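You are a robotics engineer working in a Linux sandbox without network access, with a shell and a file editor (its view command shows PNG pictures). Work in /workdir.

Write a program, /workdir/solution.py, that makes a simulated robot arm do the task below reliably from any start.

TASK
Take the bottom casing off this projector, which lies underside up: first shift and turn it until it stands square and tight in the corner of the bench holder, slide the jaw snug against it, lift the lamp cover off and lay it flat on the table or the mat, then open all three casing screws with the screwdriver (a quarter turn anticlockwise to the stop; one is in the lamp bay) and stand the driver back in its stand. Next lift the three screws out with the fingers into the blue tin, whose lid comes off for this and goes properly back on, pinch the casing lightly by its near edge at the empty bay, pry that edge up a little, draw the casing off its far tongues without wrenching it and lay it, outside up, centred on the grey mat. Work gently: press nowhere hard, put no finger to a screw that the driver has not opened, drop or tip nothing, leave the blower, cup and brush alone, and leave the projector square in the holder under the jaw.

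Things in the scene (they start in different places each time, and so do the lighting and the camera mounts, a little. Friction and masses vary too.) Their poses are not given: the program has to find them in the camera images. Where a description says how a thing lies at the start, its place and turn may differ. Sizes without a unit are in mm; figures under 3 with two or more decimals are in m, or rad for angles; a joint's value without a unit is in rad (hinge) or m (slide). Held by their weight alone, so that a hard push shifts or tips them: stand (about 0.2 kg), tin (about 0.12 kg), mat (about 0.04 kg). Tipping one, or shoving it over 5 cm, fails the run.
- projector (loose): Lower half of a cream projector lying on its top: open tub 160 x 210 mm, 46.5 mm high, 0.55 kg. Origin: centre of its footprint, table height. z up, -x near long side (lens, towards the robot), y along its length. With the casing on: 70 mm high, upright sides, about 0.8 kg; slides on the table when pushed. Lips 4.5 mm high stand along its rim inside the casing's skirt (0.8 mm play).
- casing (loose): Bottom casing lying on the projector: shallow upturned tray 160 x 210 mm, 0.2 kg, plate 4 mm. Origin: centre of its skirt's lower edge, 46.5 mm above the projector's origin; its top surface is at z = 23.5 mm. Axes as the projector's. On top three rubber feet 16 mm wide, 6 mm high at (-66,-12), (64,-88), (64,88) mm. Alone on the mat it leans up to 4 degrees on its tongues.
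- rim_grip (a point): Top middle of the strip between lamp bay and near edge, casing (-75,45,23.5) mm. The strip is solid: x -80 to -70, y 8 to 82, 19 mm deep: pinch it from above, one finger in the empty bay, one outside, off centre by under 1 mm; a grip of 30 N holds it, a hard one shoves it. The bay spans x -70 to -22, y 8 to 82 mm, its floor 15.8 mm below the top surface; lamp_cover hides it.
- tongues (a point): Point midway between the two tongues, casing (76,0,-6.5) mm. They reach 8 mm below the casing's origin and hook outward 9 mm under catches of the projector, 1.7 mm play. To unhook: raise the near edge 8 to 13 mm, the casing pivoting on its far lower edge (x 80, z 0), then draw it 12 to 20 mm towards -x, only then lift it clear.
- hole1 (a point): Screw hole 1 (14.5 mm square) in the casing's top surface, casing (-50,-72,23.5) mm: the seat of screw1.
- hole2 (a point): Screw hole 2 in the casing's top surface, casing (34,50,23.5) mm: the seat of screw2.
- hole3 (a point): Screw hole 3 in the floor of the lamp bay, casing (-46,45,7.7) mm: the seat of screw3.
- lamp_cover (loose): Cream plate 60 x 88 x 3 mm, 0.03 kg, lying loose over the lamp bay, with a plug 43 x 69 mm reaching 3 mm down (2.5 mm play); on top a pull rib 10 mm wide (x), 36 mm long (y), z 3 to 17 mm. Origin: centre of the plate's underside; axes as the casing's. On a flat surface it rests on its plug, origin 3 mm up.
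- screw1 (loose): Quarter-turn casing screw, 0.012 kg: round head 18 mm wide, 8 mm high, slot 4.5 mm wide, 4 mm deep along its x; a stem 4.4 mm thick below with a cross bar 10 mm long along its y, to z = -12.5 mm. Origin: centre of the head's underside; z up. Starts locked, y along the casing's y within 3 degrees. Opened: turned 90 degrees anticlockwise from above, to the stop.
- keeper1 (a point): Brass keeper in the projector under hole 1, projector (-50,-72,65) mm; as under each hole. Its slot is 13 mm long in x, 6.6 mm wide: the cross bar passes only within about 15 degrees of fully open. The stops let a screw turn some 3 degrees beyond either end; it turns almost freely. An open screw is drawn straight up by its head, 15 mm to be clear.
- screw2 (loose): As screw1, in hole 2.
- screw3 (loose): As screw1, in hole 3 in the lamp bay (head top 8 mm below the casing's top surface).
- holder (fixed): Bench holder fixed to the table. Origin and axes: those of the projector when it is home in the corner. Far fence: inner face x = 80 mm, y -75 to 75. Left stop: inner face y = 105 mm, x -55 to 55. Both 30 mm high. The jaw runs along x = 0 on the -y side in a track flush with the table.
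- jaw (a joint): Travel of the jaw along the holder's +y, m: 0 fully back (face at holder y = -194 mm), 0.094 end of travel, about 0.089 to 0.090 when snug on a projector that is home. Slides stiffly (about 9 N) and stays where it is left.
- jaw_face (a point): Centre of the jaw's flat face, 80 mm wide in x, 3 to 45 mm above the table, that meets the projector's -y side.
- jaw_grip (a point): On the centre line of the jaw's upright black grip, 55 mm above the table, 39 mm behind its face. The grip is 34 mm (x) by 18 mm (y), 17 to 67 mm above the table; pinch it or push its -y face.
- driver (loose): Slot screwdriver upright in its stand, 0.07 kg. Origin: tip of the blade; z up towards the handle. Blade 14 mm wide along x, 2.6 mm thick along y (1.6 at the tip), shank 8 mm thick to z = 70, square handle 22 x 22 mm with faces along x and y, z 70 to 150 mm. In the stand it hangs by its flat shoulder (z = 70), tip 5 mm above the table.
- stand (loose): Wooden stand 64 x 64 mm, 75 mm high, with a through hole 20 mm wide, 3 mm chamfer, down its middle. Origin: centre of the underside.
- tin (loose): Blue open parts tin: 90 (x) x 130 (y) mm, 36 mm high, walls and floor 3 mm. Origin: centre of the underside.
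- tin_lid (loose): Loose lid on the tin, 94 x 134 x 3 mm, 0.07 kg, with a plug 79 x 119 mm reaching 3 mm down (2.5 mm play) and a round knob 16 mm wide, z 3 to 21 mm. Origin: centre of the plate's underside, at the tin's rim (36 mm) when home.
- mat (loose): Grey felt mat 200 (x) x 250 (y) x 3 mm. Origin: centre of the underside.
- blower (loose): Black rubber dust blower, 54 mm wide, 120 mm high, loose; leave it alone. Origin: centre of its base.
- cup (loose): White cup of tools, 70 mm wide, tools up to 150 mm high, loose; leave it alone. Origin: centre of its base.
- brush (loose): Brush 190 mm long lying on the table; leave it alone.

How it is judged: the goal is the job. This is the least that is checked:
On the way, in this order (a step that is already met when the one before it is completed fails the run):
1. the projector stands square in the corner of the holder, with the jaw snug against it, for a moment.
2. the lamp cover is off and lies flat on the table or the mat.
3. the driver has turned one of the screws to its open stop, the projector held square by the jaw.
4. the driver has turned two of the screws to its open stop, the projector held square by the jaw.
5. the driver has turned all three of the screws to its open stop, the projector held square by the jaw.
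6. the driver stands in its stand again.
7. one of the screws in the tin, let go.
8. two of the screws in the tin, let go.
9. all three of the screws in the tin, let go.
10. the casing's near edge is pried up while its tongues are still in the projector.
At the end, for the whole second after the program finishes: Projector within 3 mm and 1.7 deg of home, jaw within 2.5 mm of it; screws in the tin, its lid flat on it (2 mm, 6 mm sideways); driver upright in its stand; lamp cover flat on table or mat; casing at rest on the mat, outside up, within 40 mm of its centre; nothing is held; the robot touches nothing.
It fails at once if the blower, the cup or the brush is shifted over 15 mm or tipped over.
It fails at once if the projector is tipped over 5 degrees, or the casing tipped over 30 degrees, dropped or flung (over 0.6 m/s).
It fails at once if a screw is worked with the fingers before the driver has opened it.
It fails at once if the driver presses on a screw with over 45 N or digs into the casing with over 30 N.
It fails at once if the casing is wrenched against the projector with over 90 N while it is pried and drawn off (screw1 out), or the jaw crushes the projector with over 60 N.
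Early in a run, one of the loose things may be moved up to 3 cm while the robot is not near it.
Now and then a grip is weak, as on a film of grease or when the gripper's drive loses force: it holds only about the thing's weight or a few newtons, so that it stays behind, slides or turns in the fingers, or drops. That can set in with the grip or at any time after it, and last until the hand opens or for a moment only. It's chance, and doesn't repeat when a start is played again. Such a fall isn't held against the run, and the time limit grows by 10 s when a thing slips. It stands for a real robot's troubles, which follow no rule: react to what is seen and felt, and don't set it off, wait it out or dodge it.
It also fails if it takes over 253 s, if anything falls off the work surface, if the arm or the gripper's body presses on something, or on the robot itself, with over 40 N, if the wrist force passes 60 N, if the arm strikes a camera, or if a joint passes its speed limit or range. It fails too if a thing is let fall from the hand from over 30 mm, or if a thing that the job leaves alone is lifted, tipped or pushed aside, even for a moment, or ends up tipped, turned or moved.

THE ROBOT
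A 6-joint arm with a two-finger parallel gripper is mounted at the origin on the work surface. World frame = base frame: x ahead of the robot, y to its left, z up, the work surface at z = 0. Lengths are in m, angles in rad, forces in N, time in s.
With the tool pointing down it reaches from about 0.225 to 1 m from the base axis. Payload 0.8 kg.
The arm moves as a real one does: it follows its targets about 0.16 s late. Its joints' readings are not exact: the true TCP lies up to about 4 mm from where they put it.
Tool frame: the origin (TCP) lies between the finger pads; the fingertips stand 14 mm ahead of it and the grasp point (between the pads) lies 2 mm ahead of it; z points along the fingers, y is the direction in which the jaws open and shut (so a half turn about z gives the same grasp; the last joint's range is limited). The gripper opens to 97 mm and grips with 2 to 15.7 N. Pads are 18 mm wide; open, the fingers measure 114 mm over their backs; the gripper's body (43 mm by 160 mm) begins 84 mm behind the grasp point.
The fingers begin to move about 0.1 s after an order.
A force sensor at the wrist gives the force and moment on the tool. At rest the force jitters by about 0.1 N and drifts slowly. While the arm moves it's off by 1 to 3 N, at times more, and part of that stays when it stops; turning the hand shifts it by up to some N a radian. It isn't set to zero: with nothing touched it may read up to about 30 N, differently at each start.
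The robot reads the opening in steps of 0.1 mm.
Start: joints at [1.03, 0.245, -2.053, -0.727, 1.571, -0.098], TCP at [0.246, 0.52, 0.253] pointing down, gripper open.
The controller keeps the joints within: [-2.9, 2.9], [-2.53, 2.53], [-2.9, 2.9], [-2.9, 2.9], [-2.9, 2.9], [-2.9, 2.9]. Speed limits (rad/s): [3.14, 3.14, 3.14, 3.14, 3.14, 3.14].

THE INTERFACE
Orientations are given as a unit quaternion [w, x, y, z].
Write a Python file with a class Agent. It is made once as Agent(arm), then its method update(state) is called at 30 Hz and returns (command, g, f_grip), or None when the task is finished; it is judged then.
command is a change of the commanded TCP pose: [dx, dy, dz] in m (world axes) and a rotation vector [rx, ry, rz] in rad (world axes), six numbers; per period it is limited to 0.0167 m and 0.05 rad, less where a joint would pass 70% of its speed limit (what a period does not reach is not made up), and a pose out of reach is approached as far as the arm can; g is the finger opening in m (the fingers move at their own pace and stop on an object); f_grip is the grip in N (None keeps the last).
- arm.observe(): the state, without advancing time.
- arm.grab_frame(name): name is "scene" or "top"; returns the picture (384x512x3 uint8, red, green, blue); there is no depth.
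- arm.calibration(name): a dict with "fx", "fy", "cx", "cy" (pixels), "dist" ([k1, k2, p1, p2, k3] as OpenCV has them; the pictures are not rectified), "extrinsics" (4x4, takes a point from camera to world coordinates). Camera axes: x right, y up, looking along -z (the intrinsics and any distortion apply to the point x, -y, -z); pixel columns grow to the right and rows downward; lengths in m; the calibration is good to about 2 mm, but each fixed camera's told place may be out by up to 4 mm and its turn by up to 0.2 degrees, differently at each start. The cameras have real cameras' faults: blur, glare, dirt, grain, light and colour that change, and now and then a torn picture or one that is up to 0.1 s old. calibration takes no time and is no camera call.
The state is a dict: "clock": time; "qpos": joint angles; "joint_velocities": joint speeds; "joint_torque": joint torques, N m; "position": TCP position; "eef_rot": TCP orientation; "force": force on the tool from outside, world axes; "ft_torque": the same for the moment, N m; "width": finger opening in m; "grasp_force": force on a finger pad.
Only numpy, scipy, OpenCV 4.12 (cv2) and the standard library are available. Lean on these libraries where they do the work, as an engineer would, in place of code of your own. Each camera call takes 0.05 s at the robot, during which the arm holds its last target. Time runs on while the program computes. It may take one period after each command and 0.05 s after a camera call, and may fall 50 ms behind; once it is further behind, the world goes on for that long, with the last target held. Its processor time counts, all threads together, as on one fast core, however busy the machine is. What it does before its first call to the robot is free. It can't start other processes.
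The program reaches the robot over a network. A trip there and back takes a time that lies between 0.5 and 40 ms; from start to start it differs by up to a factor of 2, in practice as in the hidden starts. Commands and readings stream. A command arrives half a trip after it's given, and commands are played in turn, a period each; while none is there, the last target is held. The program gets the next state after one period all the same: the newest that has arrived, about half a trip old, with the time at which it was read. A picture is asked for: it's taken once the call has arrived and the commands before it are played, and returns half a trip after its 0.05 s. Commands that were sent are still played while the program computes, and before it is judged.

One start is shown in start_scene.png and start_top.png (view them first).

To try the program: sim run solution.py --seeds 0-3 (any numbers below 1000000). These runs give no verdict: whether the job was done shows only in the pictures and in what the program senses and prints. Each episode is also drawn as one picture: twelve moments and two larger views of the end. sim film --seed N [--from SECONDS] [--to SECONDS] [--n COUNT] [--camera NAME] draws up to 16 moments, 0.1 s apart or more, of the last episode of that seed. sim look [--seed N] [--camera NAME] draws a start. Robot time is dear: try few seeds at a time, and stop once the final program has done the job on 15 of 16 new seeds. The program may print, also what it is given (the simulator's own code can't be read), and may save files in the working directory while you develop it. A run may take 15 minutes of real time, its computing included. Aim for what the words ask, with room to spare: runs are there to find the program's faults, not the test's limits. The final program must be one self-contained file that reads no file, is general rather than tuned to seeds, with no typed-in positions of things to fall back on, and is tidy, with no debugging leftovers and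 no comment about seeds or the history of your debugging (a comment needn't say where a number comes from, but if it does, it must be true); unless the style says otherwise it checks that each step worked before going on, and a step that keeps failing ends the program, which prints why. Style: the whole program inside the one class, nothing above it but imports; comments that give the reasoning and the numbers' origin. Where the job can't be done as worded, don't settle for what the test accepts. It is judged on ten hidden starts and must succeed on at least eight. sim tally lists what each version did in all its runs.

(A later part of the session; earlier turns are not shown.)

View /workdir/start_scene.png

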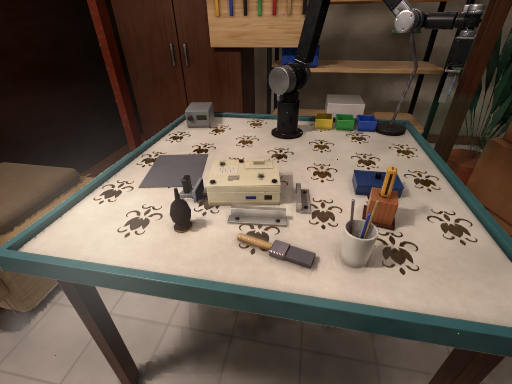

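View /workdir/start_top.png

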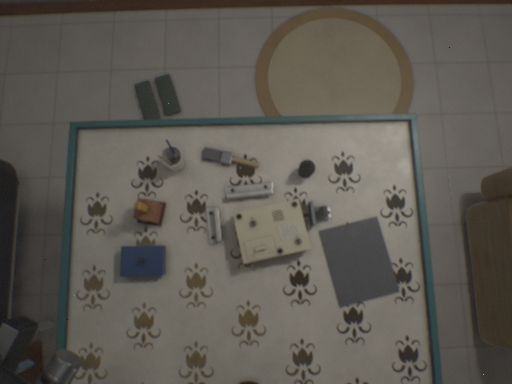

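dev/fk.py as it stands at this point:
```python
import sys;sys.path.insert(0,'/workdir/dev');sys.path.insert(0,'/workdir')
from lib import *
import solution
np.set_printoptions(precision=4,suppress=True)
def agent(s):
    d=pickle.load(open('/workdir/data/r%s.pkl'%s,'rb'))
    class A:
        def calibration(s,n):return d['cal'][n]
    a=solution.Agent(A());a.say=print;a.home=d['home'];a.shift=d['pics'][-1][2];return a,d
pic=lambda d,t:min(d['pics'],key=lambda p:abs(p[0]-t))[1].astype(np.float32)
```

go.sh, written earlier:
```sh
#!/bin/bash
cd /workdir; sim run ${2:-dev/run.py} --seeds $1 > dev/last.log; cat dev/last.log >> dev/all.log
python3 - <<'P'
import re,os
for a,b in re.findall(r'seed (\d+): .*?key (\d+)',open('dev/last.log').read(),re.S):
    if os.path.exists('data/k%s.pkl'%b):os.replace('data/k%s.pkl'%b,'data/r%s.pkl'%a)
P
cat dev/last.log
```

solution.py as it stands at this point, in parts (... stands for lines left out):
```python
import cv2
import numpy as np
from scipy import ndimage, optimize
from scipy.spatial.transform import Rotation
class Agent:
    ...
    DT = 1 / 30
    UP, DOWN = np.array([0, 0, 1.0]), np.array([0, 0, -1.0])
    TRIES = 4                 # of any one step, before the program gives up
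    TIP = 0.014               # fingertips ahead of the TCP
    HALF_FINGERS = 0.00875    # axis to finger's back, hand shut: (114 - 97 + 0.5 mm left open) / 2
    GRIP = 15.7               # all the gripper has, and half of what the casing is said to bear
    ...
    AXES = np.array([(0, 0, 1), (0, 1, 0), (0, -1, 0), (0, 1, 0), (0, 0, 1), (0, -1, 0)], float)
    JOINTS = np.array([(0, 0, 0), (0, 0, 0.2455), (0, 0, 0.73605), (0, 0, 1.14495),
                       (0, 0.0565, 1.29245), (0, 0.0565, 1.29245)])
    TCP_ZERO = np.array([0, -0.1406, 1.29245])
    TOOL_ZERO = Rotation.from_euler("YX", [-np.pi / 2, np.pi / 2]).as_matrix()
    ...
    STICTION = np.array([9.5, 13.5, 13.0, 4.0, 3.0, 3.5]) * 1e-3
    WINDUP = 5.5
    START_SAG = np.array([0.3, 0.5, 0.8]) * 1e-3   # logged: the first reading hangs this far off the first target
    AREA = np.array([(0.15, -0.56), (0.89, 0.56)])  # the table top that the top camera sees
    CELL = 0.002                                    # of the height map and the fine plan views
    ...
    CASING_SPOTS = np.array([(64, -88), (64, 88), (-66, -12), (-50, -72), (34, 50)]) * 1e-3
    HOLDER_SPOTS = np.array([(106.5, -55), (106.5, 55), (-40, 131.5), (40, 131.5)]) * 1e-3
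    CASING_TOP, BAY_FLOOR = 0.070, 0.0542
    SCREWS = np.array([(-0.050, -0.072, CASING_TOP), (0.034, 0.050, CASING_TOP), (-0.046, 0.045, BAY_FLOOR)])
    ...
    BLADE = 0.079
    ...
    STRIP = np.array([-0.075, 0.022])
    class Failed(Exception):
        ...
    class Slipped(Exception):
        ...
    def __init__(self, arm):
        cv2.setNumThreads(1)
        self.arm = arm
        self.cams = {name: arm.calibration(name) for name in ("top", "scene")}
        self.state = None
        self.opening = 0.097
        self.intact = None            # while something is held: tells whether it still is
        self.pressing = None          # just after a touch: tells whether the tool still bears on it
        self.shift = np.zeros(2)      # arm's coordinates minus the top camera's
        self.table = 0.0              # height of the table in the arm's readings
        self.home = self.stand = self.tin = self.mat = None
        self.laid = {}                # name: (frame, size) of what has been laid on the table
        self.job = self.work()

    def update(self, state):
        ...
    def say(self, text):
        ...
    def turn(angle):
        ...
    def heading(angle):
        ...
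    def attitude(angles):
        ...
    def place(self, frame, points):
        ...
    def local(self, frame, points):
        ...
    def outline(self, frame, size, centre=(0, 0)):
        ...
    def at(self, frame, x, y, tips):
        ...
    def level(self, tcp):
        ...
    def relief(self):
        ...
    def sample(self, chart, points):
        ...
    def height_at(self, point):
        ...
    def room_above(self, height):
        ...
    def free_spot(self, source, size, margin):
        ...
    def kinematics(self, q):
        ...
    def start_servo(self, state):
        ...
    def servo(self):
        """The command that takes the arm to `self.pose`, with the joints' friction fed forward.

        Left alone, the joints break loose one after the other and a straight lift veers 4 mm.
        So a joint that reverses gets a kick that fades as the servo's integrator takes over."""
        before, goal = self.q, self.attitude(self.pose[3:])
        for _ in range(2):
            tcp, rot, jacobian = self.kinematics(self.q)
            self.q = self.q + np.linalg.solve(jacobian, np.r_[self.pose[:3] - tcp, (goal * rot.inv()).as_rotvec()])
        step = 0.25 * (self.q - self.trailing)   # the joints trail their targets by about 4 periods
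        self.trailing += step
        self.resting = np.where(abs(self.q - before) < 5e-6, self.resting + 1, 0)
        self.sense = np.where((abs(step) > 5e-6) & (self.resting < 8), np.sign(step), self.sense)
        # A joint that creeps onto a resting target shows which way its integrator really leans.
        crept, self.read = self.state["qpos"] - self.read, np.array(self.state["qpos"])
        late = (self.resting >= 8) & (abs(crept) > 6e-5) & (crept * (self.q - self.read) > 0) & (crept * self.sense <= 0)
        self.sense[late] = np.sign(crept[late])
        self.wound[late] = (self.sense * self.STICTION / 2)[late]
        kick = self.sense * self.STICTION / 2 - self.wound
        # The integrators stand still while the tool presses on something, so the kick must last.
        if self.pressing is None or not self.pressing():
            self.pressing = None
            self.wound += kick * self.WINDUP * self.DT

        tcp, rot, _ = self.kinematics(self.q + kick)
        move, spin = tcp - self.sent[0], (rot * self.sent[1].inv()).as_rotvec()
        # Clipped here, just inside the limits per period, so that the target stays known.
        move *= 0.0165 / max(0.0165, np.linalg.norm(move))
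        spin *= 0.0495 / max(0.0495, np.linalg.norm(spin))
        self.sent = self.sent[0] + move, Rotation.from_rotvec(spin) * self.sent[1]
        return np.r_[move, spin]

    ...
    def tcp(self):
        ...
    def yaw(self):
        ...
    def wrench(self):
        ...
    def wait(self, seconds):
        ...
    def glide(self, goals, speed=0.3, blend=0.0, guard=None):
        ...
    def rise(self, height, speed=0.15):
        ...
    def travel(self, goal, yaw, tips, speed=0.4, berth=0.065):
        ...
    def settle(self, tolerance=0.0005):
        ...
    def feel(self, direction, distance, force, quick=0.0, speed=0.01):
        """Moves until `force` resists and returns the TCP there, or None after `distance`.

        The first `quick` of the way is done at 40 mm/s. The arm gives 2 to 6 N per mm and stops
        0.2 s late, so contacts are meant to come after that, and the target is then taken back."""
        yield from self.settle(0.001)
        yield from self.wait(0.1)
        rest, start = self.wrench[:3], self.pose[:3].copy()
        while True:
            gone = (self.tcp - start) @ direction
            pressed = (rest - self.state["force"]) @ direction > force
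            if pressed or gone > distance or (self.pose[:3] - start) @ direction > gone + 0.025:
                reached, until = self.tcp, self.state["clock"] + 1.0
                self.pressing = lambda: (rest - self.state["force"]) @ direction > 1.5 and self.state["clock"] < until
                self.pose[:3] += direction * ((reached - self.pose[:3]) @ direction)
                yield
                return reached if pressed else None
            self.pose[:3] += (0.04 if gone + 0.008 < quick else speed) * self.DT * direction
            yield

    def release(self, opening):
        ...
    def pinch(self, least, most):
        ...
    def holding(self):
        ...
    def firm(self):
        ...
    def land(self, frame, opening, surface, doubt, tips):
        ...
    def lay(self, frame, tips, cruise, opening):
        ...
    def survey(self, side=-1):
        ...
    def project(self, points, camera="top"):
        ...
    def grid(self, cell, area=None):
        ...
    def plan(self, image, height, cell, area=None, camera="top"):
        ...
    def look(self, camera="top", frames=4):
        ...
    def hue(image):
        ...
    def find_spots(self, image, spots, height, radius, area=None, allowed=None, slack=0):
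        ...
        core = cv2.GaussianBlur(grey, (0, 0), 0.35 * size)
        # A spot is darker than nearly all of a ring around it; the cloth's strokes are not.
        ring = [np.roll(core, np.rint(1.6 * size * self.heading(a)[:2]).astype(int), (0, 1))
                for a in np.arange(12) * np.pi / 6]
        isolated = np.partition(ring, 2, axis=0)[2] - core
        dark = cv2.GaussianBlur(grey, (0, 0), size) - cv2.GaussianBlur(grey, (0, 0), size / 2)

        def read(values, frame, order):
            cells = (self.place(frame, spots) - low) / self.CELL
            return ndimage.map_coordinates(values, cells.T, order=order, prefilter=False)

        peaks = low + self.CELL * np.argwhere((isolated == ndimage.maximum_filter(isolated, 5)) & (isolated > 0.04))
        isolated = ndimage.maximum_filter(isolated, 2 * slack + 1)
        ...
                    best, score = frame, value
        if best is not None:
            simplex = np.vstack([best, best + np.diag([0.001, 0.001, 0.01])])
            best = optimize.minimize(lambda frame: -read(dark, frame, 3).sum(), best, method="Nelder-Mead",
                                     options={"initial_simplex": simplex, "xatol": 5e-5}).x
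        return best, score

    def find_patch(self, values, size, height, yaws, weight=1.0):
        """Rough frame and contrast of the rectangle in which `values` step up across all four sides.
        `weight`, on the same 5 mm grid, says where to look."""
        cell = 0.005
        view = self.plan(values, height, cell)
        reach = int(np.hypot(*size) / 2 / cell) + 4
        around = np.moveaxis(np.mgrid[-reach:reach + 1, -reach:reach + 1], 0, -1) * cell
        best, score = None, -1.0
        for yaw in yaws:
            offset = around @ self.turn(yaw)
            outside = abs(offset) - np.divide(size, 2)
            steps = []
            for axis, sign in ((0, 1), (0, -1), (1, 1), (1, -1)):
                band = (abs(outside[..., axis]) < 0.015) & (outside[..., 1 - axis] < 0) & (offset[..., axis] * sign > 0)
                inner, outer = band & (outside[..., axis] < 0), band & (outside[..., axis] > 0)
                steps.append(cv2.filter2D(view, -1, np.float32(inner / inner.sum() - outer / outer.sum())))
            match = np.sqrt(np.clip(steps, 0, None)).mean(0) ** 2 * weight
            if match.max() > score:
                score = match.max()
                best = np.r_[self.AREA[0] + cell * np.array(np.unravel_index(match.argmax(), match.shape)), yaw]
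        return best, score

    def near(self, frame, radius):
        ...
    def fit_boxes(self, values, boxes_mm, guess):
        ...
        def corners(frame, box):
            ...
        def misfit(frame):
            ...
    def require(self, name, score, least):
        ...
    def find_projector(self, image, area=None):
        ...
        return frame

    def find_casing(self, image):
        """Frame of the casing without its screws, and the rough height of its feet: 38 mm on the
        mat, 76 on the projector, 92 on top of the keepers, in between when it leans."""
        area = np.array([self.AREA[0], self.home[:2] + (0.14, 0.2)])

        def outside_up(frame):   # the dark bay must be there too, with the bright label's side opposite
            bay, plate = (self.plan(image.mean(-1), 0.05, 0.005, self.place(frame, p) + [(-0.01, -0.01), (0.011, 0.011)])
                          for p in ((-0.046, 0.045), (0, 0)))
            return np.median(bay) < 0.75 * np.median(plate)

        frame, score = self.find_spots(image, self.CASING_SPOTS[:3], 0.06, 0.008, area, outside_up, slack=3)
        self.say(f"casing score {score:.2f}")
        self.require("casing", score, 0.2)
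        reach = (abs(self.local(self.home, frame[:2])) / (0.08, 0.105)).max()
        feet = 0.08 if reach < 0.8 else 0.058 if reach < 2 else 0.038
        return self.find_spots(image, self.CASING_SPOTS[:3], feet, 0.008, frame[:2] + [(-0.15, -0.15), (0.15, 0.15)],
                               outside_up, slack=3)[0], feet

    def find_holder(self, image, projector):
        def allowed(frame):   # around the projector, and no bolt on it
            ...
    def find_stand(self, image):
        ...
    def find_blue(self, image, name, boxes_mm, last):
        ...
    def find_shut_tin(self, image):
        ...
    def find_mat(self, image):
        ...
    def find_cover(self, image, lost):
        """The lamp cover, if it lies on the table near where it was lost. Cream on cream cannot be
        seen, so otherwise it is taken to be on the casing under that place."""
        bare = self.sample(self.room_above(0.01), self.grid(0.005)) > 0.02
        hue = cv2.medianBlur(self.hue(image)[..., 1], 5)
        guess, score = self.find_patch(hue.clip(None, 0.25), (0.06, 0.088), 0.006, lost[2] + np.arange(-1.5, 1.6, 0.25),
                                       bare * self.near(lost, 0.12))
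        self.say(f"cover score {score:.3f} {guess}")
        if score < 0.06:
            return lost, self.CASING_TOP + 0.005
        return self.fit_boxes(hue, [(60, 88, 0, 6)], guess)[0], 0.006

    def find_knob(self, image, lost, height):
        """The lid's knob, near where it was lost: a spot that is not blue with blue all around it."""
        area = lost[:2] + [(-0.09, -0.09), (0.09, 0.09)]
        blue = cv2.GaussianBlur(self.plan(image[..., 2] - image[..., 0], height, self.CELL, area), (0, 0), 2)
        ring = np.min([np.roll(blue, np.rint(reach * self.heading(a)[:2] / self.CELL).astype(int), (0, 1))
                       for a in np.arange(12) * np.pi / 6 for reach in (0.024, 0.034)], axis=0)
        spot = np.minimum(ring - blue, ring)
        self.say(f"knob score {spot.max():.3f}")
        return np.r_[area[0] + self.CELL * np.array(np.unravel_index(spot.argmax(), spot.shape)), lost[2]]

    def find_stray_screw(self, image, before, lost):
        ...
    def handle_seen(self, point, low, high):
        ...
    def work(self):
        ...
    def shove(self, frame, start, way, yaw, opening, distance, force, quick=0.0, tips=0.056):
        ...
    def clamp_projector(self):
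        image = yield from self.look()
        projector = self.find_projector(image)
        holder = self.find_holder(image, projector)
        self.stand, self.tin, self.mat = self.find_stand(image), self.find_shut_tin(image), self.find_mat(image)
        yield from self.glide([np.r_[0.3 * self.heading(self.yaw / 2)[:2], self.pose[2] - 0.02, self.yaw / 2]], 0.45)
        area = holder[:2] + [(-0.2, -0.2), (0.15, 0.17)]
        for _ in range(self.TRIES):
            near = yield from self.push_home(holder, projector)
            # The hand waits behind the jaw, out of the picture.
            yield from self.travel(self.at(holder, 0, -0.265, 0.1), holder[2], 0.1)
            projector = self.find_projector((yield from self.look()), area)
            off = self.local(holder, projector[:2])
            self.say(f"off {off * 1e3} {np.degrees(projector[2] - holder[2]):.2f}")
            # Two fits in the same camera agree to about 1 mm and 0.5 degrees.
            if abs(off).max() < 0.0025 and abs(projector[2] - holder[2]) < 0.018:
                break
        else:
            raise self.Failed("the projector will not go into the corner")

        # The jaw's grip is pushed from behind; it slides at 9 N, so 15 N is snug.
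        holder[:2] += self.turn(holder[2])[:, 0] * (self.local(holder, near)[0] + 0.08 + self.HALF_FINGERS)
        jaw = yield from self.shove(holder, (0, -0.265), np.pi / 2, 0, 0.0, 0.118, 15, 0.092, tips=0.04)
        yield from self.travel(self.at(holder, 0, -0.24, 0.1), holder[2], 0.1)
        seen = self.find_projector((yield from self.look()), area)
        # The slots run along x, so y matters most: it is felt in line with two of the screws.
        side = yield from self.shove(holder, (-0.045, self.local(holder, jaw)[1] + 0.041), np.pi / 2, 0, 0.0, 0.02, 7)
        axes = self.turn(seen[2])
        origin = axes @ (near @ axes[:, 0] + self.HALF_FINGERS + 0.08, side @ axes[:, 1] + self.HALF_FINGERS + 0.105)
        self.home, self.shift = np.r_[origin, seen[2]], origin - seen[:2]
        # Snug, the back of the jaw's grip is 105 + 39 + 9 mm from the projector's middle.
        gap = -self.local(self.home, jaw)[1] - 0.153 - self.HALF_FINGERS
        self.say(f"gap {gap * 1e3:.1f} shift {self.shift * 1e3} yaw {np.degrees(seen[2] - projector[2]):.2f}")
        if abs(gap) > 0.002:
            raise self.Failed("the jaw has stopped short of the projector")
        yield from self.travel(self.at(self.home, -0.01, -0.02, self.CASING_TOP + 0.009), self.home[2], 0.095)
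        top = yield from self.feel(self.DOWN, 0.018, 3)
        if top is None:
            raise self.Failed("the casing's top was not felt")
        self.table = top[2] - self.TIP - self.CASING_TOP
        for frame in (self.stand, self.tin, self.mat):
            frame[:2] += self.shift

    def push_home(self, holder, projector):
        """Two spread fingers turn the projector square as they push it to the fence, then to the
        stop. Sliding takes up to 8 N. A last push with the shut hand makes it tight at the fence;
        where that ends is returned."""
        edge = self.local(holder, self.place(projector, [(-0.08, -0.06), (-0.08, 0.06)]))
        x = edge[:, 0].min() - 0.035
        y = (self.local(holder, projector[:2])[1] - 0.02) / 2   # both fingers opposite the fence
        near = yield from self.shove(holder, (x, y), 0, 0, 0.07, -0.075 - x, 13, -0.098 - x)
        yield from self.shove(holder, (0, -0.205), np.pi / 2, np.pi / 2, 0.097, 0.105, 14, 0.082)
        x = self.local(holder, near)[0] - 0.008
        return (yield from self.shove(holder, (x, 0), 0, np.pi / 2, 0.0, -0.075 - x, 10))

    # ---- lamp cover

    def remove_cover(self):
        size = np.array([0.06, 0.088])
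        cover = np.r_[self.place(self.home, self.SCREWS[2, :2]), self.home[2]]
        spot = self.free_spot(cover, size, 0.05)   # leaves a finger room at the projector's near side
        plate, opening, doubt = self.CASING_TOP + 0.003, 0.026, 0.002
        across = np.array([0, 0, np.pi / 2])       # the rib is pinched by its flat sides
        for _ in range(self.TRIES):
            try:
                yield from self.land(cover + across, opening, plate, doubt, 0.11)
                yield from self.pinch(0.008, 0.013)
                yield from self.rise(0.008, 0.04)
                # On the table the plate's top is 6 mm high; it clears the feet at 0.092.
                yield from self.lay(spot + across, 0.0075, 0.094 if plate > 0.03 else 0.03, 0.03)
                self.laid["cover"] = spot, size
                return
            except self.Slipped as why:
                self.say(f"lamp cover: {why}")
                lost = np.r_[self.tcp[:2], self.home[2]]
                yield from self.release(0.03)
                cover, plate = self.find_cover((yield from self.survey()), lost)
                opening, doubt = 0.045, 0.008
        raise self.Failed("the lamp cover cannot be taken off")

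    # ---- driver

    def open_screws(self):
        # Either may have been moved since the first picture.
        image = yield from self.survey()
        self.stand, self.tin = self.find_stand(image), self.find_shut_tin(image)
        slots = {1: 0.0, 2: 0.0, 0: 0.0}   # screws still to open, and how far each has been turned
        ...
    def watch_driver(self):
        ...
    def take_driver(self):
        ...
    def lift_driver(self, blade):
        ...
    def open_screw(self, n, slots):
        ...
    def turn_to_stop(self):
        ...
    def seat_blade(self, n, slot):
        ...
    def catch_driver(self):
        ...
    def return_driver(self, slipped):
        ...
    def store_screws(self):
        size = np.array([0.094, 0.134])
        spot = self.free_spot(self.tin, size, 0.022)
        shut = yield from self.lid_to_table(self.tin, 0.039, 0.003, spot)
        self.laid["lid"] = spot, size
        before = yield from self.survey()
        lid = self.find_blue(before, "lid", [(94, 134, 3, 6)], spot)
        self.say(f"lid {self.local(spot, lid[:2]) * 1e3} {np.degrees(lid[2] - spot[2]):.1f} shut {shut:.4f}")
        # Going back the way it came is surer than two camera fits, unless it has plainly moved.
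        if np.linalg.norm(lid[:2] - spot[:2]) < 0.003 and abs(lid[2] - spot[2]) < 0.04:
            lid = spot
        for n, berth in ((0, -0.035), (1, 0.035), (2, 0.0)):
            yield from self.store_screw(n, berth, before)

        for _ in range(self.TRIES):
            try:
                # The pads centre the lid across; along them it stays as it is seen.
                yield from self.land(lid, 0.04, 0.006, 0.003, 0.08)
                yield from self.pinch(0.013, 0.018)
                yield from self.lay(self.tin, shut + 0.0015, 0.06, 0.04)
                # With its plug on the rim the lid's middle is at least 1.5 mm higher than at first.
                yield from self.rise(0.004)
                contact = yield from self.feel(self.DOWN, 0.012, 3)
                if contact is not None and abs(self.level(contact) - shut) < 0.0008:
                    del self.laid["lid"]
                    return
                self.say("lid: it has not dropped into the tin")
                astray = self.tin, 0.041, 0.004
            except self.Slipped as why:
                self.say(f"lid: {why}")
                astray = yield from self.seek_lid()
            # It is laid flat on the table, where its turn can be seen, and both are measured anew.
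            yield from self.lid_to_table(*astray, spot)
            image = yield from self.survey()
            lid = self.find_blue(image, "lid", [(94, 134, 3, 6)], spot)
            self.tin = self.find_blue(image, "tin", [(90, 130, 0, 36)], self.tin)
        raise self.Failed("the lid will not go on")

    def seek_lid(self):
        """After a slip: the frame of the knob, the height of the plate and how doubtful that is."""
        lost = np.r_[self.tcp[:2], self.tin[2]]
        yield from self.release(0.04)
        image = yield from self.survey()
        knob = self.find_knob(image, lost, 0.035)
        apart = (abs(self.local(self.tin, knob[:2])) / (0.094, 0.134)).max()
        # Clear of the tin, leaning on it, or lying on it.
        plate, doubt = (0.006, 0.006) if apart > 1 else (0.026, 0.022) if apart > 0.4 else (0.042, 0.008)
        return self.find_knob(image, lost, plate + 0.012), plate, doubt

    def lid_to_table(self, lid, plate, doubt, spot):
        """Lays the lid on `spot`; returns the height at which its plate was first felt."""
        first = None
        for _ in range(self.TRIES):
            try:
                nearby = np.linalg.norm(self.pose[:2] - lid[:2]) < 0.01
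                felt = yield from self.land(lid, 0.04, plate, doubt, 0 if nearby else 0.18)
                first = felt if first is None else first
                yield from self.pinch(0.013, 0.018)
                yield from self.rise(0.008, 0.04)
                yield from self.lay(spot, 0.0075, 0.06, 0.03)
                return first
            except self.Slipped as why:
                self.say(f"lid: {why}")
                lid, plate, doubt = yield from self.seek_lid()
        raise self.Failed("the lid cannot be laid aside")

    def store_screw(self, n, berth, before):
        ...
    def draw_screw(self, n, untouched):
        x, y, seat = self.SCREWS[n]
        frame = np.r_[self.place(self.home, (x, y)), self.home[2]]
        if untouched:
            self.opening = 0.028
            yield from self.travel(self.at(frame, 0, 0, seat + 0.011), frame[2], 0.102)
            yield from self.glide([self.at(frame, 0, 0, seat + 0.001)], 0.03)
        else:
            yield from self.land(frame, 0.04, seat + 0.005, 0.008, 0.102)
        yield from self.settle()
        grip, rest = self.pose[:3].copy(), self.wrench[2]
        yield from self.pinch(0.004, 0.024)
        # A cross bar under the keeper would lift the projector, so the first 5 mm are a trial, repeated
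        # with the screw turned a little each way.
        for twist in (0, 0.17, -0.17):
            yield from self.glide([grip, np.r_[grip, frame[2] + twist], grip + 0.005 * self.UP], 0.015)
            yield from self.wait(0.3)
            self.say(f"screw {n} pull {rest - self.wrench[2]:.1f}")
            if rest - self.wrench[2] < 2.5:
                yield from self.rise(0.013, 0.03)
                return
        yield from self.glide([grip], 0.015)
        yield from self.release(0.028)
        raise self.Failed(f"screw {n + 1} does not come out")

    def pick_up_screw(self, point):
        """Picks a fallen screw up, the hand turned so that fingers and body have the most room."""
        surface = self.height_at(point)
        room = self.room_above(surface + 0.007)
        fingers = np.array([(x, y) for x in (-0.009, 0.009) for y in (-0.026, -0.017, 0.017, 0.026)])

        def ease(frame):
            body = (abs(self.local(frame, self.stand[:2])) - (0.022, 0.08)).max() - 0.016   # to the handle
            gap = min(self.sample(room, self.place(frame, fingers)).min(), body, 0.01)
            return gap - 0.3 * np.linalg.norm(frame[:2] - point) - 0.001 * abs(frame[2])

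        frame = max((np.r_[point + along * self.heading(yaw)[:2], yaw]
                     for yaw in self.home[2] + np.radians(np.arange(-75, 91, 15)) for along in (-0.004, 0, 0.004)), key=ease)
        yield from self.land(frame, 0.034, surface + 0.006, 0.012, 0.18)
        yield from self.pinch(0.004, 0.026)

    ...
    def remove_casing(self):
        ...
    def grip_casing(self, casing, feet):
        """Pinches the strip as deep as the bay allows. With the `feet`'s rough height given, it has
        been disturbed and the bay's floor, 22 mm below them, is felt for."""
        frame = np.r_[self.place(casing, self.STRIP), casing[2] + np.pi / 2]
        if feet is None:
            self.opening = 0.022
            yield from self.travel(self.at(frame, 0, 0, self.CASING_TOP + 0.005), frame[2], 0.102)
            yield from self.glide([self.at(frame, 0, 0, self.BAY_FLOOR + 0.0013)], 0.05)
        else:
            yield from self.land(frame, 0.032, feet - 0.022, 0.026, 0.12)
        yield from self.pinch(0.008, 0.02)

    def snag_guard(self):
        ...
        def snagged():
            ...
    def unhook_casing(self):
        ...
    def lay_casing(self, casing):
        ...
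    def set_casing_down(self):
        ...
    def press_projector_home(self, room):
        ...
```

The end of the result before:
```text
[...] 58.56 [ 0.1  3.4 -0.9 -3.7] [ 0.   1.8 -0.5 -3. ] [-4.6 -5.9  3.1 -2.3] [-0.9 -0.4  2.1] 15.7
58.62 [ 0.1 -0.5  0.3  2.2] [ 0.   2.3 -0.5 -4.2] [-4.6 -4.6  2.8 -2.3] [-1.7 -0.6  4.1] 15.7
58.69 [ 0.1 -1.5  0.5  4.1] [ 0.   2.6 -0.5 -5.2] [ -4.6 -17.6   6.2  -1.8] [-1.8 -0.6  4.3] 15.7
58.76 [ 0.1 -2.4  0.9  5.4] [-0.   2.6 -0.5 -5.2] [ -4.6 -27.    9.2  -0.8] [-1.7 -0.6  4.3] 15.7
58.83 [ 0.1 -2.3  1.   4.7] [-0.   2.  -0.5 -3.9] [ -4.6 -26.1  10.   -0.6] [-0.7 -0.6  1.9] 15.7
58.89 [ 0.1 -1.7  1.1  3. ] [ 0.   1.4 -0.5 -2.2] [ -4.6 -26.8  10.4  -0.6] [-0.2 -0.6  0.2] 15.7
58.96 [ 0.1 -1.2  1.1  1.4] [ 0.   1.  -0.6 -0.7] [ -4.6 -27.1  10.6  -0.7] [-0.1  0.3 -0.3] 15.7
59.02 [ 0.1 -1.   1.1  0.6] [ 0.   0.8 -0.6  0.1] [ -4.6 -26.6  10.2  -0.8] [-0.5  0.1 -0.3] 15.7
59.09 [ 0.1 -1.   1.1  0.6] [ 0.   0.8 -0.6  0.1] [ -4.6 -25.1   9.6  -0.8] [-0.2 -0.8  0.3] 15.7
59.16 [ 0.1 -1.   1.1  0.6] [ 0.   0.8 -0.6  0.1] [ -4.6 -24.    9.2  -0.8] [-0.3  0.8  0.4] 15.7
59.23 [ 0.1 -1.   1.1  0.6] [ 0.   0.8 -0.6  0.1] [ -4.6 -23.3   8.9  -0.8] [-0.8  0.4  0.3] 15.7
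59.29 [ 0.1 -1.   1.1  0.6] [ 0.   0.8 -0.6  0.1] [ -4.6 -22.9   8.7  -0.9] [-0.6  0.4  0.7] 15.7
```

```bash
cd /workdir; cat > dev/ed.py <<'E'
s=open('/workdir/solution.py').read()
def rep(a,b):
    global s
    assert a in s,a
    s=s.replace(a,b)
def between(a,b,new):
    global s
    i=s.index(a);j=s.index(b,i);s=s[:i]+new+s[j:]
def save():open('/workdir/solution.py','w').write(s)
E
python3 - <<'E'
import sys;sys.path.insert(0,'dev')
from ed import *
between("        # The integrators stand still","\n        tcp, rot, _ = self.kinematics(self.q + kick)","        self.wound += kick * self.WINDUP * self.DT\n")
between("        self.pressing = None ","        self.shift =","")
between("                reached, until","                self.pose[:3] += direction","                reached = self.tcp\n")
between("    def land(","    def lay(",'''    def land(self, frame, opening, surface, doubt, cruise, gap=0.003):
        """Brings the open fingers `gap` above a surface and returns its height. If that is in
        `doubt`, the surface is felt for."""
        self.opening = opening
        yield from self.travel(self.at(frame, 0, 0, surface + doubt + (0.004 if doubt else gap)), frame[2], cruise)
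        if doubt:
            contact = yield from self.feel(self.DOWN, 2 * doubt + 0.004, 3, speed=0.012)
            if contact is None:
                raise self.Slipped("nothing was felt where it should lie")
            surface = self.level(contact)
            # A smaller retreat than 5 mm is swallowed by the joints' friction while they are loaded.
            yield from self.rise(0.005)
            yield from self.wait(0.15)
            yield from self.glide([self.at(frame, 0, 0, surface + gap)], 0.02)
        return surface

''')
rep("0.026, 0.002\n","0.026, 0.0\n")
rep("self.lay(spot + across, 0.0075, 0.094","self.lay(spot + across, 0.009, 0.096")
rep("        # On the table the plate's top is 6 mm high; it clears the feet at 0.092.\n        ","        # On the table the plate's top is 6 mm high. Carried, its plug clears the casing's feet by 11 mm.\n        ")
rep("self.land(lid, 0.04, 0.006, 0.003, 0.08)","self.land(lid, 0.04, 0.006, 0.0, 0.08)")
rep("shut + 0.0015, 0.06","shut + 0.003, 0.062")
rep("self.lay(spot, 0.0075, 0.06, 0.03)","self.lay(spot, 0.009, 0.062, 0.03)")
rep("""                yield from self.rise(0.004)
                contact = yield from self.feel(self.DOWN, 0.012, 3)
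""","""                yield from self.rise(0.005)
                contact = yield from self.feel(self.DOWN, 0.025, 3)
                self.say(f"lid on {(self.level(contact) - shut) * 1e3:.2f}")
""")
rep("seat + 0.005, 0.008, 0.102)","seat + 0.005, 0.008, 0.102, 0.001)")
rep("surface + 0.006, 0.012, 0.18)","surface + 0.006, 0.012, 0.18, 0.001)")
rep("feet - 0.022, 0.026, 0.12)","feet - 0.022, 0.026, 0.12, 0.0013)")
between("        y = (self.local(holder, projector[:2])[1]","    # ---- lamp cover",'''        y = self.local(holder, projector[:2])[1]
        near = yield from self.shove(holder, (x, y), 0, 0, 0.097, -0.075 - x, 15, -0.1 - x)
        yield from self.shove(holder, (0, -0.205), np.pi / 2, np.pi / 2, 0.097, 0.105, 14, 0.082)
        x = self.local(holder, near)[0] - 0.008
        return (yield from self.shove(holder, (x, 0), 0, np.pi / 2, 0.0, -0.075 - x, 15, -0.1 - x))

''')
rep("Sliding takes up to 8 N.","Sliding has taken up to 10 N.")
between("        def read(values, frame, order):","    def find_patch",'''        def read(values, points, order):
            return ndimage.map_coordinates(values, np.moveaxis((points - low) / self.CELL, -1, 0), order=order, prefilter=False)

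        # Each pair of peaks as far apart as the first two spots proposes a frame (worked in complex numbers).
        peaks = low + self.CELL * np.argwhere((isolated == ndimage.maximum_filter(isolated, 5)) & (isolated > 0.04))
        peaks, pattern = peaks @ (1, 1j), spots @ (1, 1j)
        base, gaps = pattern[1] - pattern[0], peaks[None] - peaks[:, None]
        first, second = np.nonzero(abs(abs(gaps) - abs(base)) < 0.005 + slack * self.CELL)
        yaws = np.angle(gaps[first, second] / base)
        origins = (peaks[first] + peaks[second]) / 2 - np.exp(1j * yaws) * pattern[:2].mean()
        points = origins[:, None] + np.exp(1j * yaws)[:, None] * pattern
        contrast = read(ndimage.maximum_filter(isolated, 2 * slack + 1), np.dstack([points.real, points.imag]), 1)
        scores = np.sqrt(contrast.clip(0)).mean(1) ** 2   # favours all spots being there
        for k in np.argsort(-scores)[:tried]:
            frame = np.array([origins[k].real, origins[k].imag, yaws[k]])
            if allowed is None or allowed(frame):
                simplex = np.vstack([frame, frame + np.diag([0.001, 0.001, 0.01])])
                fit = optimize.minimize(lambda f: -read(dark, self.place(f, spots), 3).sum(), frame, method="Nelder-Mead",
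                                        options={"initial_simplex": simplex, "xatol": 5e-5})
                return fit.x, scores[k]
        return None, 0.0

'''.replace("[:tried]","[:200]"))
between("        def outside_up","        frame, score = self.find_spots(image, self.CASING_SPOTS[:3]",'''        grey = self.plan(cv2.blur(image.mean(-1), (5, 5)), 0.05, self.CELL)

        def outside_up(frame):   # three spots are few: the dark bay must be there too, in a bright plate
            seen = self.sample(grey, self.place(frame, [(-0.056, 0.025), (-0.036, 0.065), (0, 0), (0.03, 0.075), (-0.03, -0.04)]))
            return seen[:2].max() < 0.8 * seen[2:].min()

''')
rep("""        return self.find_spots(image, self.CASING_SPOTS[:3], feet, 0.008, frame[:2] + [(-0.15, -0.15), (0.15, 0.15)],
                               outside_up, slack=3)[0], feet
""","""        camera = self.cams["top"]["extrinsics"][:3, 3]
        frame[:2] += (camera[:2] - frame[:2]) * (feet - 0.06) / (camera[2] - 0.06)   # along the line of sight
        return frame, feet
""")
between("        hue = cv2.medianBlur(self.hue(image)","    def find_knob",'''        # Cream is yellow and bright; the cloth's pattern is yellow too, but darker and redder.
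        red, yellow = cv2.split(cv2.GaussianBlur(self.hue(image), (0, 0), 0.8))
        bright = image[..., 1] / cv2.morphologyEx(image[..., 1], cv2.MORPH_CLOSE, np.ones((21, 21)))
        cream = (yellow - red).clip(0, 0.2) * (4 * bright - 2.4).clip(0, 1)
        guess, score = self.find_patch(cream, (0.06, 0.088), 0.006, lost[2] + np.arange(-1.5, 1.6, 0.25),
                                       bare * self.near(lost, 0.12))
        self.say(f"cover score {score:.3f} {guess}")
        if score < 0.05 and self.height_at(lost) > 0.05:
            return lost, self.CASING_TOP + 0.005
        self.require("lamp cover", score, 0.03)
        return self.fit_boxes(cream, [(60, 88, 0, 6)], guess)[0], 0.006

''')
save()
E
python3 - <<'E'
import sys,time;sys.path.insert(0,'dev')
from fk import *
for s in(0,2,11,13):
    a,d=agent(s);t=time.time();print(a.find_casing(pic(d,300)),a.find_casing(pic(d,100)),a.home,time.time()-t)
for s in(0,2,11,13,4,7,5,8):
    a,d=agent(s);a.mat=a.tin=a.stand=np.zeros(3);print(s)
    for t in (33,50 if s!=5 else 67):
        a.say=lambda x:print(x,end=' ')
        f=a.find_cover(pic(d,t),np.r_[a.place(a.home,(-.075,.045)),a.home[2]]);print(a.local(a.home,f[0][:2])*1e3,f[0][2]-a.home[2],f[1])
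E
```

```text
casing score 0.78
casing score 0.49
(array([ 0.477 , -0.4058, -1.3243]), 0.038) (array([ 0.6127, -0.0321, -0.0987]), 0.08) [ 0.6133 -0.0315 -0.0979] 0.20998525619506836
casing score 0.86
casing score 0.90
(array([ 0.4928, -0.3142, -1.289 ]), 0.038) (array([ 0.5371,  0.0337, -0.0777]), 0.08) [ 0.537   0.0337 -0.0811] 0.19809556007385254
casing score 0.45
casing score 0.60
(array([ 0.4396, -0.3301, -1.2723]), 0.038) (array([ 0.5662,  0.0271, -0.0826]), 0.08) [ 0.5669  0.0274 -0.0843] 0.1810135841369629
casing score 0.76
casing score 0.66
(array([ 0.4235, -0.3371, -1.2859]), 0.038) (array([ 0.5566,  0.062 , -0.0434]), 0.08) [ 0.5567  0.0624 -0.0437] 0.17711544036865234
0
cover score 0.011 [ 0.47   -0.03    1.1521] [-75.  45.] 0.0 0.07500000000000001
cover score 0.044 [ 0.455   0.02   -0.0979] [-75.  45.] 0.0 0.07500000000000001
2
cover score 0.007 [ 0.43   -0.01    1.4189] [-75.  45.] 0.0 0.07500000000000001
cover score 0.057 [ 0.385   0.08   -0.0811] [-155.564    35.9554] -0.012991777894080722 0.006
11
cover score 0.015 [ 0.46   -0.005  -1.3343] [-75.  45.] 0.0 0.07500000000000001
cover score 0.042 [ 0.415   0.075  -0.0843] [-75.  45.] 0.0 0.07500000000000001
13
cover score 0.006 [0.45   0.02   1.4563] [-75.  45.] 0.0 0.07500000000000001
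cover score 0.058 [ 0.4     0.11   -0.0437] [-155.8529   41.4482] 0.004575059839702383 0.006
4
cover score 0.021 [ 0.48   -0.01   -1.0902] [-75.  45.] 0.0 0.07500000000000001
cover score 0.082 [ 0.495   0.035  -0.0902] [-165.7581   34.5986] -0.10714356133949618 0.006
7
cover score 0.006 [0.495  0.015  1.4452] [-75.  45.] 0.0 0.07500000000000001
cover score 0.047 [ 0.435   0.03   -0.0548] [-75.  45.] 0.0 0.07500000000000001
5
cover score 0.011 [ 0.47    0.005  -0.8082] [-75.  45.] 0.0 0.07500000000000001
cover score 0.049 [ 0.465   0.01   -0.0582] [-75.  45.] 0.0 0.07500000000000001
8
cover score 0.014 [ 0.465   0.005  -0.7098] [-75.  45.] 0.0 0.07500000000000001
cover score 0.033 [0.43   0.005  0.0402] [-75.  45.] 0.0 0.07500000000000001
```

```bash
cd /workdir; python3 - <<'E'
import sys;sys.path.insert(0,'dev')
from ed import *
between('        """The lamp cover, if it lies','        bare =','''        """Where the lamp cover may lie, as (frame, height of its plate), likelier first: where the table
        shows it, or, as cream on cream cannot be seen, on the casing under where it was lost."""
''')
between("        if score < 0.05 and","    def find_knob",'''        on_table = self.fit_boxes(cream, [(60, 88, 0, 6)], guess)[0], 0.006
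        on_casing = lost, self.CASING_TOP + 0.005
        # In practice pictures it scored 0.033 or more when it was there, 0.021 at most when not.
        return [on_table, on_casing] if score > 0.027 or self.height_at(lost) < 0.05 else [on_casing, on_table]

''')
between("        plate, opening, doubt = self.CASING_TOP","    # ---- driver",'''        across = np.array([0, 0, np.pi / 2])       # the rib is pinched by its flat sides
        places, opening, doubt = [(cover, self.CASING_TOP + 0.003)], 0.026, 0.0
        for _ in range(self.TRIES):
            cover, plate = places.pop(0)
            held = False
            try:
                yield from self.land(cover + across, opening, plate, doubt, 0.11)
                yield from self.pinch(0.008, 0.013)
                held = True
                yield from self.rise(0.008, 0.04)
                # On the table the plate's top is 6 mm high. Carried, its plug clears the casing's feet by 11 mm.
                yield from self.lay(spot + across, 0.009, 0.096 if plate > 0.03 else 0.03, 0.03)
                self.laid["cover"] = spot, size
                return
            except self.Slipped as why:
                self.say(f"lamp cover: {why}")
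                lost = np.r_[self.tcp[:2], self.home[2]]
                yield from self.release(0.03)
                if held or not places:
                    places = self.find_cover((yield from self.survey()), lost)
                opening, doubt = 0.045, 0.008
        raise self.Failed("the lamp cover cannot be taken off")

''')
save()
E
time dev/go.sh 4,5,7,8
```

```text
seed 4: ran (200.1 s, 1.16 s of it while the program computed)
  peaks (forces smoothed over 0.04 s; joint_speed as a share of its limit): {'wrist_N': 25.63, 'joint_speed': 0.67}
  printed:
    key 06320
      24.0 s  off [-1.1042  0.2045] -0.69
      36.4 s  gap 0.6 shift [6.5743 0.1585] yaw -0.02
      39.1 s  the projector is home under the jaw
      43.4 s  INJECT open 8
      44.0 s  lamp cover: it has moved in the fingers or left them
      46.7 s  cover score 0.086 [ 0.495  0.045 -0.341]
      55.5 s  the lamp cover lies on the table
      62.1 s  driver: it has moved in the fingers or left them
      62.6 s  INJECT open 4
      64.2 s  handle share 0.29
      67.5 s  handle share 0.00
      70.7 s  screw 1 blade 3.88
      74.2 s  stop 111.6
      75.5 s  handle share 0.00
      79.2 s  screw 2 blade 4.02
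      82.7 s  stop 112.2
      84.2 s  handle share 0.00
      88.0 s  screw 0 blade 4.07
      91.7 s  stop 116.2
      93.1 s  handle share 0.00
      99.9 s  handle share 0.29
      99.9 s  the screws are open and the driver is in its stand
     111.2 s  lid [ 1.6434 -1.8957] -0.1 shut 0.0391
     115.0 s  screw 0 pull 1.0
     116.8 s  INJECT open 8
     117.4 s  screw 1: it has moved in the fingers or left them
     120.3 s  stray score 0.176 [0.504 0.17 ]
     133.7 s  screw 1 pull 0.3
     142.0 s  screw 2 pull 0.1
     153.4 s  lid on 2.07
     153.4 s  lid: it has not dropped into the tin
     172.4 s  lid on -0.01
     172.4 s  the screws are in the tin and its lid is on
     191.3 s  casing score 0.64
     191.3 s  casing [-3.4055  1.3889] [ -90.0954 -370.3132] -1.28 0.038
     198.6 s  the casing lies on the mat
seed 5: stopped at 273.01 s: out of time (273.01 s, 0.98 s of it while the program computed)
  peaks (forces smoothed over 0.04 s; joint_speed as a share of its limit): {'wrist_N': 25.15, 'joint_speed': 0.66}
  printed:
    key 14589
      23.5 s  off [-1.5131 -0.8049] -0.85
      35.4 s  gap 0.8 shift [ 4.5503 -1.3577] yaw 0.04
      38.1 s  the projector is home under the jaw
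      45.2 s  the lamp cover lies on the table
      53.0 s  handle share 0.00
      54.7 s  INJECT weak 999
      54.7 s  driver: it has moved in the fingers or left them
      66.7 s  handle share 0.38
      70.1 s  handle share 0.00
      70.3 s  driver: it has moved in the fingers or left them
      75.5 s  handle share 0.39
      78.8 s  handle share 0.00
      81.7 s  screw 1 blade 4.00
      85.3 s  stop 114.5
      86.7 s  handle share 0.00
      90.5 s  screw 2 blade 4.14
      94.2 s  stop 116.8
      95.8 s  handle share 0.00
      99.5 s  screw 0 blade 4.24
     103.0 s  stop 113.3
     104.4 s  handle share 0.00
     150.9 s  handle share 0.41
     150.9 s  the screws are open and the driver is in its stand
     157.6 s  INJECT open 8
     158.2 s  lid: it has moved in the fingers or left them
     161.6 s  knob score 0.124
     161.6 s  knob score 0.125
     174.3 s  lid [-2.9856 -1.3532] 0.6 shut 0.0391
     178.1 s  screw 0 pull 0.5
     186.2 s  screw 1 pull 0.4
     194.5 s  screw 2 pull -0.5
     206.1 s  lid on 0.03
     206.1 s  the screws are in the tin and its lid is on
     211.6 s  INJECT open 5
     211.7 s  casing: it has moved in the fingers or left them
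     215.0 s  casing score 0.76
     215.0 s  casing [-225.5189  274.6145] [-6.816  -0.2616] -0.00 0.08
     229.5 s  casing: it snags on the projector
     232.6 s  casing score 0.75
     232.6 s  casing [-221.9881  279.7834] [-0.6905 -1.5508] -0.00 0.08
     247.8 s  casing: it snags on the projector
     250.9 s  casing score 0.76
     250.9 s  casing [-221.6723  280.1488] [-0.2321 -1.7032] 0.00 0.08
seed 7: ran (120.82 s, 0.8 s of it while the program computed)
  peaks (forces smoothed over 0.04 s; joint_speed as a share of its limit): {'wrist_N': 27.14, 'joint_speed': 0.61}
  printed:
    key 02974
      23.5 s  off [-1.15    0.3007] -0.42
      35.7 s  gap 0.4 shift [5.5448 0.5439] yaw -0.00
      38.4 s  the projector is home under the jaw
      43.3 s  INJECT open 8
      43.9 s  lamp cover: it has moved in the fingers or left them
      46.5 s  cover score 0.048 [ 0.435   0.03   -0.0543]
      54.4 s  the lamp cover lies on the table
      61.4 s  driver: it has moved in the fingers or left them
      64.8 s  handle share 0.43
      66.9 s  driver: it has moved in the fingers or left them
      67.3 s  INJECT open 3
      68.6 s  handle share 0.43
      71.9 s  handle share 0.00
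      74.9 s  screw 1 blade 4.11
      78.4 s  stop 112.2
      79.7 s  handle share 0.00
      83.4 s  screw 2 blade 4.26
      87.0 s  stop 113.3
      88.4 s  handle share 0.20
      88.4 s  driver: it has slid down in the fingers
      98.9 s  handle share 0.43
     102.2 s  handle share 0.00
     105.8 s  screw 2 blade 4.21
     107.4 s  stop 109.4
     108.8 s  handle share 0.23
     108.8 s  driver: it has slid down in the fingers
     119.2 s  handle share 0.45
     119.2 s  giving up: the screws cannot be opened
seed 8: ran (206.21 s, 1.07 s of it while the program computed)
  peaks (forces smoothed over 0.04 s; joint_speed as a share of its limit): {'wrist_N': 25.28, 'joint_speed': 0.67}
  printed:
    key 36633
      23.8 s  off [0.0022 0.3006] -0.52
      36.0 s  gap 0.5 shift [2.3327 0.4349] yaw 0.00
      38.6 s  the projector is home under the jaw
      45.8 s  the lamp cover lies on the table
      53.3 s  handle share 0.00
      56.2 s  screw 1 blade 4.06
      59.6 s  stop 111.7
      61.0 s  handle share 0.00
      64.7 s  screw 2 blade 4.14
      68.2 s  stop 112.8
      69.7 s  handle share 0.00
      73.5 s  screw 0 blade 4.17
      77.0 s  stop 112.7
      78.3 s  handle share 0.00
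      85.0 s  handle share 0.38
      85.0 s  the screws are open and the driver is in its stand
      96.3 s  lid [ 0.1631 -0.1032] 0.2 shut 0.0390
     100.2 s  screw 0 pull 0.6
     102.7 s  INJECT open 8
     103.2 s  screw 1: it has moved in the fingers or left them
     106.5 s  stray score 0.014 [0.384 0.18 ]
     110.5 s  screw 1 pull 0.1
     111.0 s  INJECT open 8
     111.6 s  screw 2: it has moved in the fingers or left them
     114.3 s  stray score 0.055 [ 0.536 -0.108]
     122.0 s  screw 1 pull 0.6
     130.0 s  screw 2 pull 0.6
     137.5 s  INJECT open 8
     138.1 s  lid: it has moved in the fingers or left them
     141.5 s  knob score 0.188
     141.5 s  knob score 0.189
     163.0 s  lid on 0.03
     163.0 s  the screws are in the tin and its lid is on
     174.7 s  INJECT open 8
     175.2 s  casing: it has moved in the fingers or left them
     178.6 s  casing score 0.73
     178.6 s  casing [-134.2883   -5.0406] [-152.9462 -237.2755] -0.99 0.038
     196.6 s  casing score 0.67
     196.6 s  casing [-2.4326 -2.2385] [-149.166  -369.1068] -1.57 0.038
     204.7 s  the casing lies on the mat
seed 4 drawn, picture: /workdir/pics/film_36_4.png
seed 5 drawn, picture: /workdir/pics/film_36_5.png
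seed 7 drawn, picture: /workdir/pics/film_36_7.png
seed 8 drawn, picture: /workdir/pics/film_36_8.png
4 run

real	10m26.152s
user	0m0.123s
sys	0m0.047s
```

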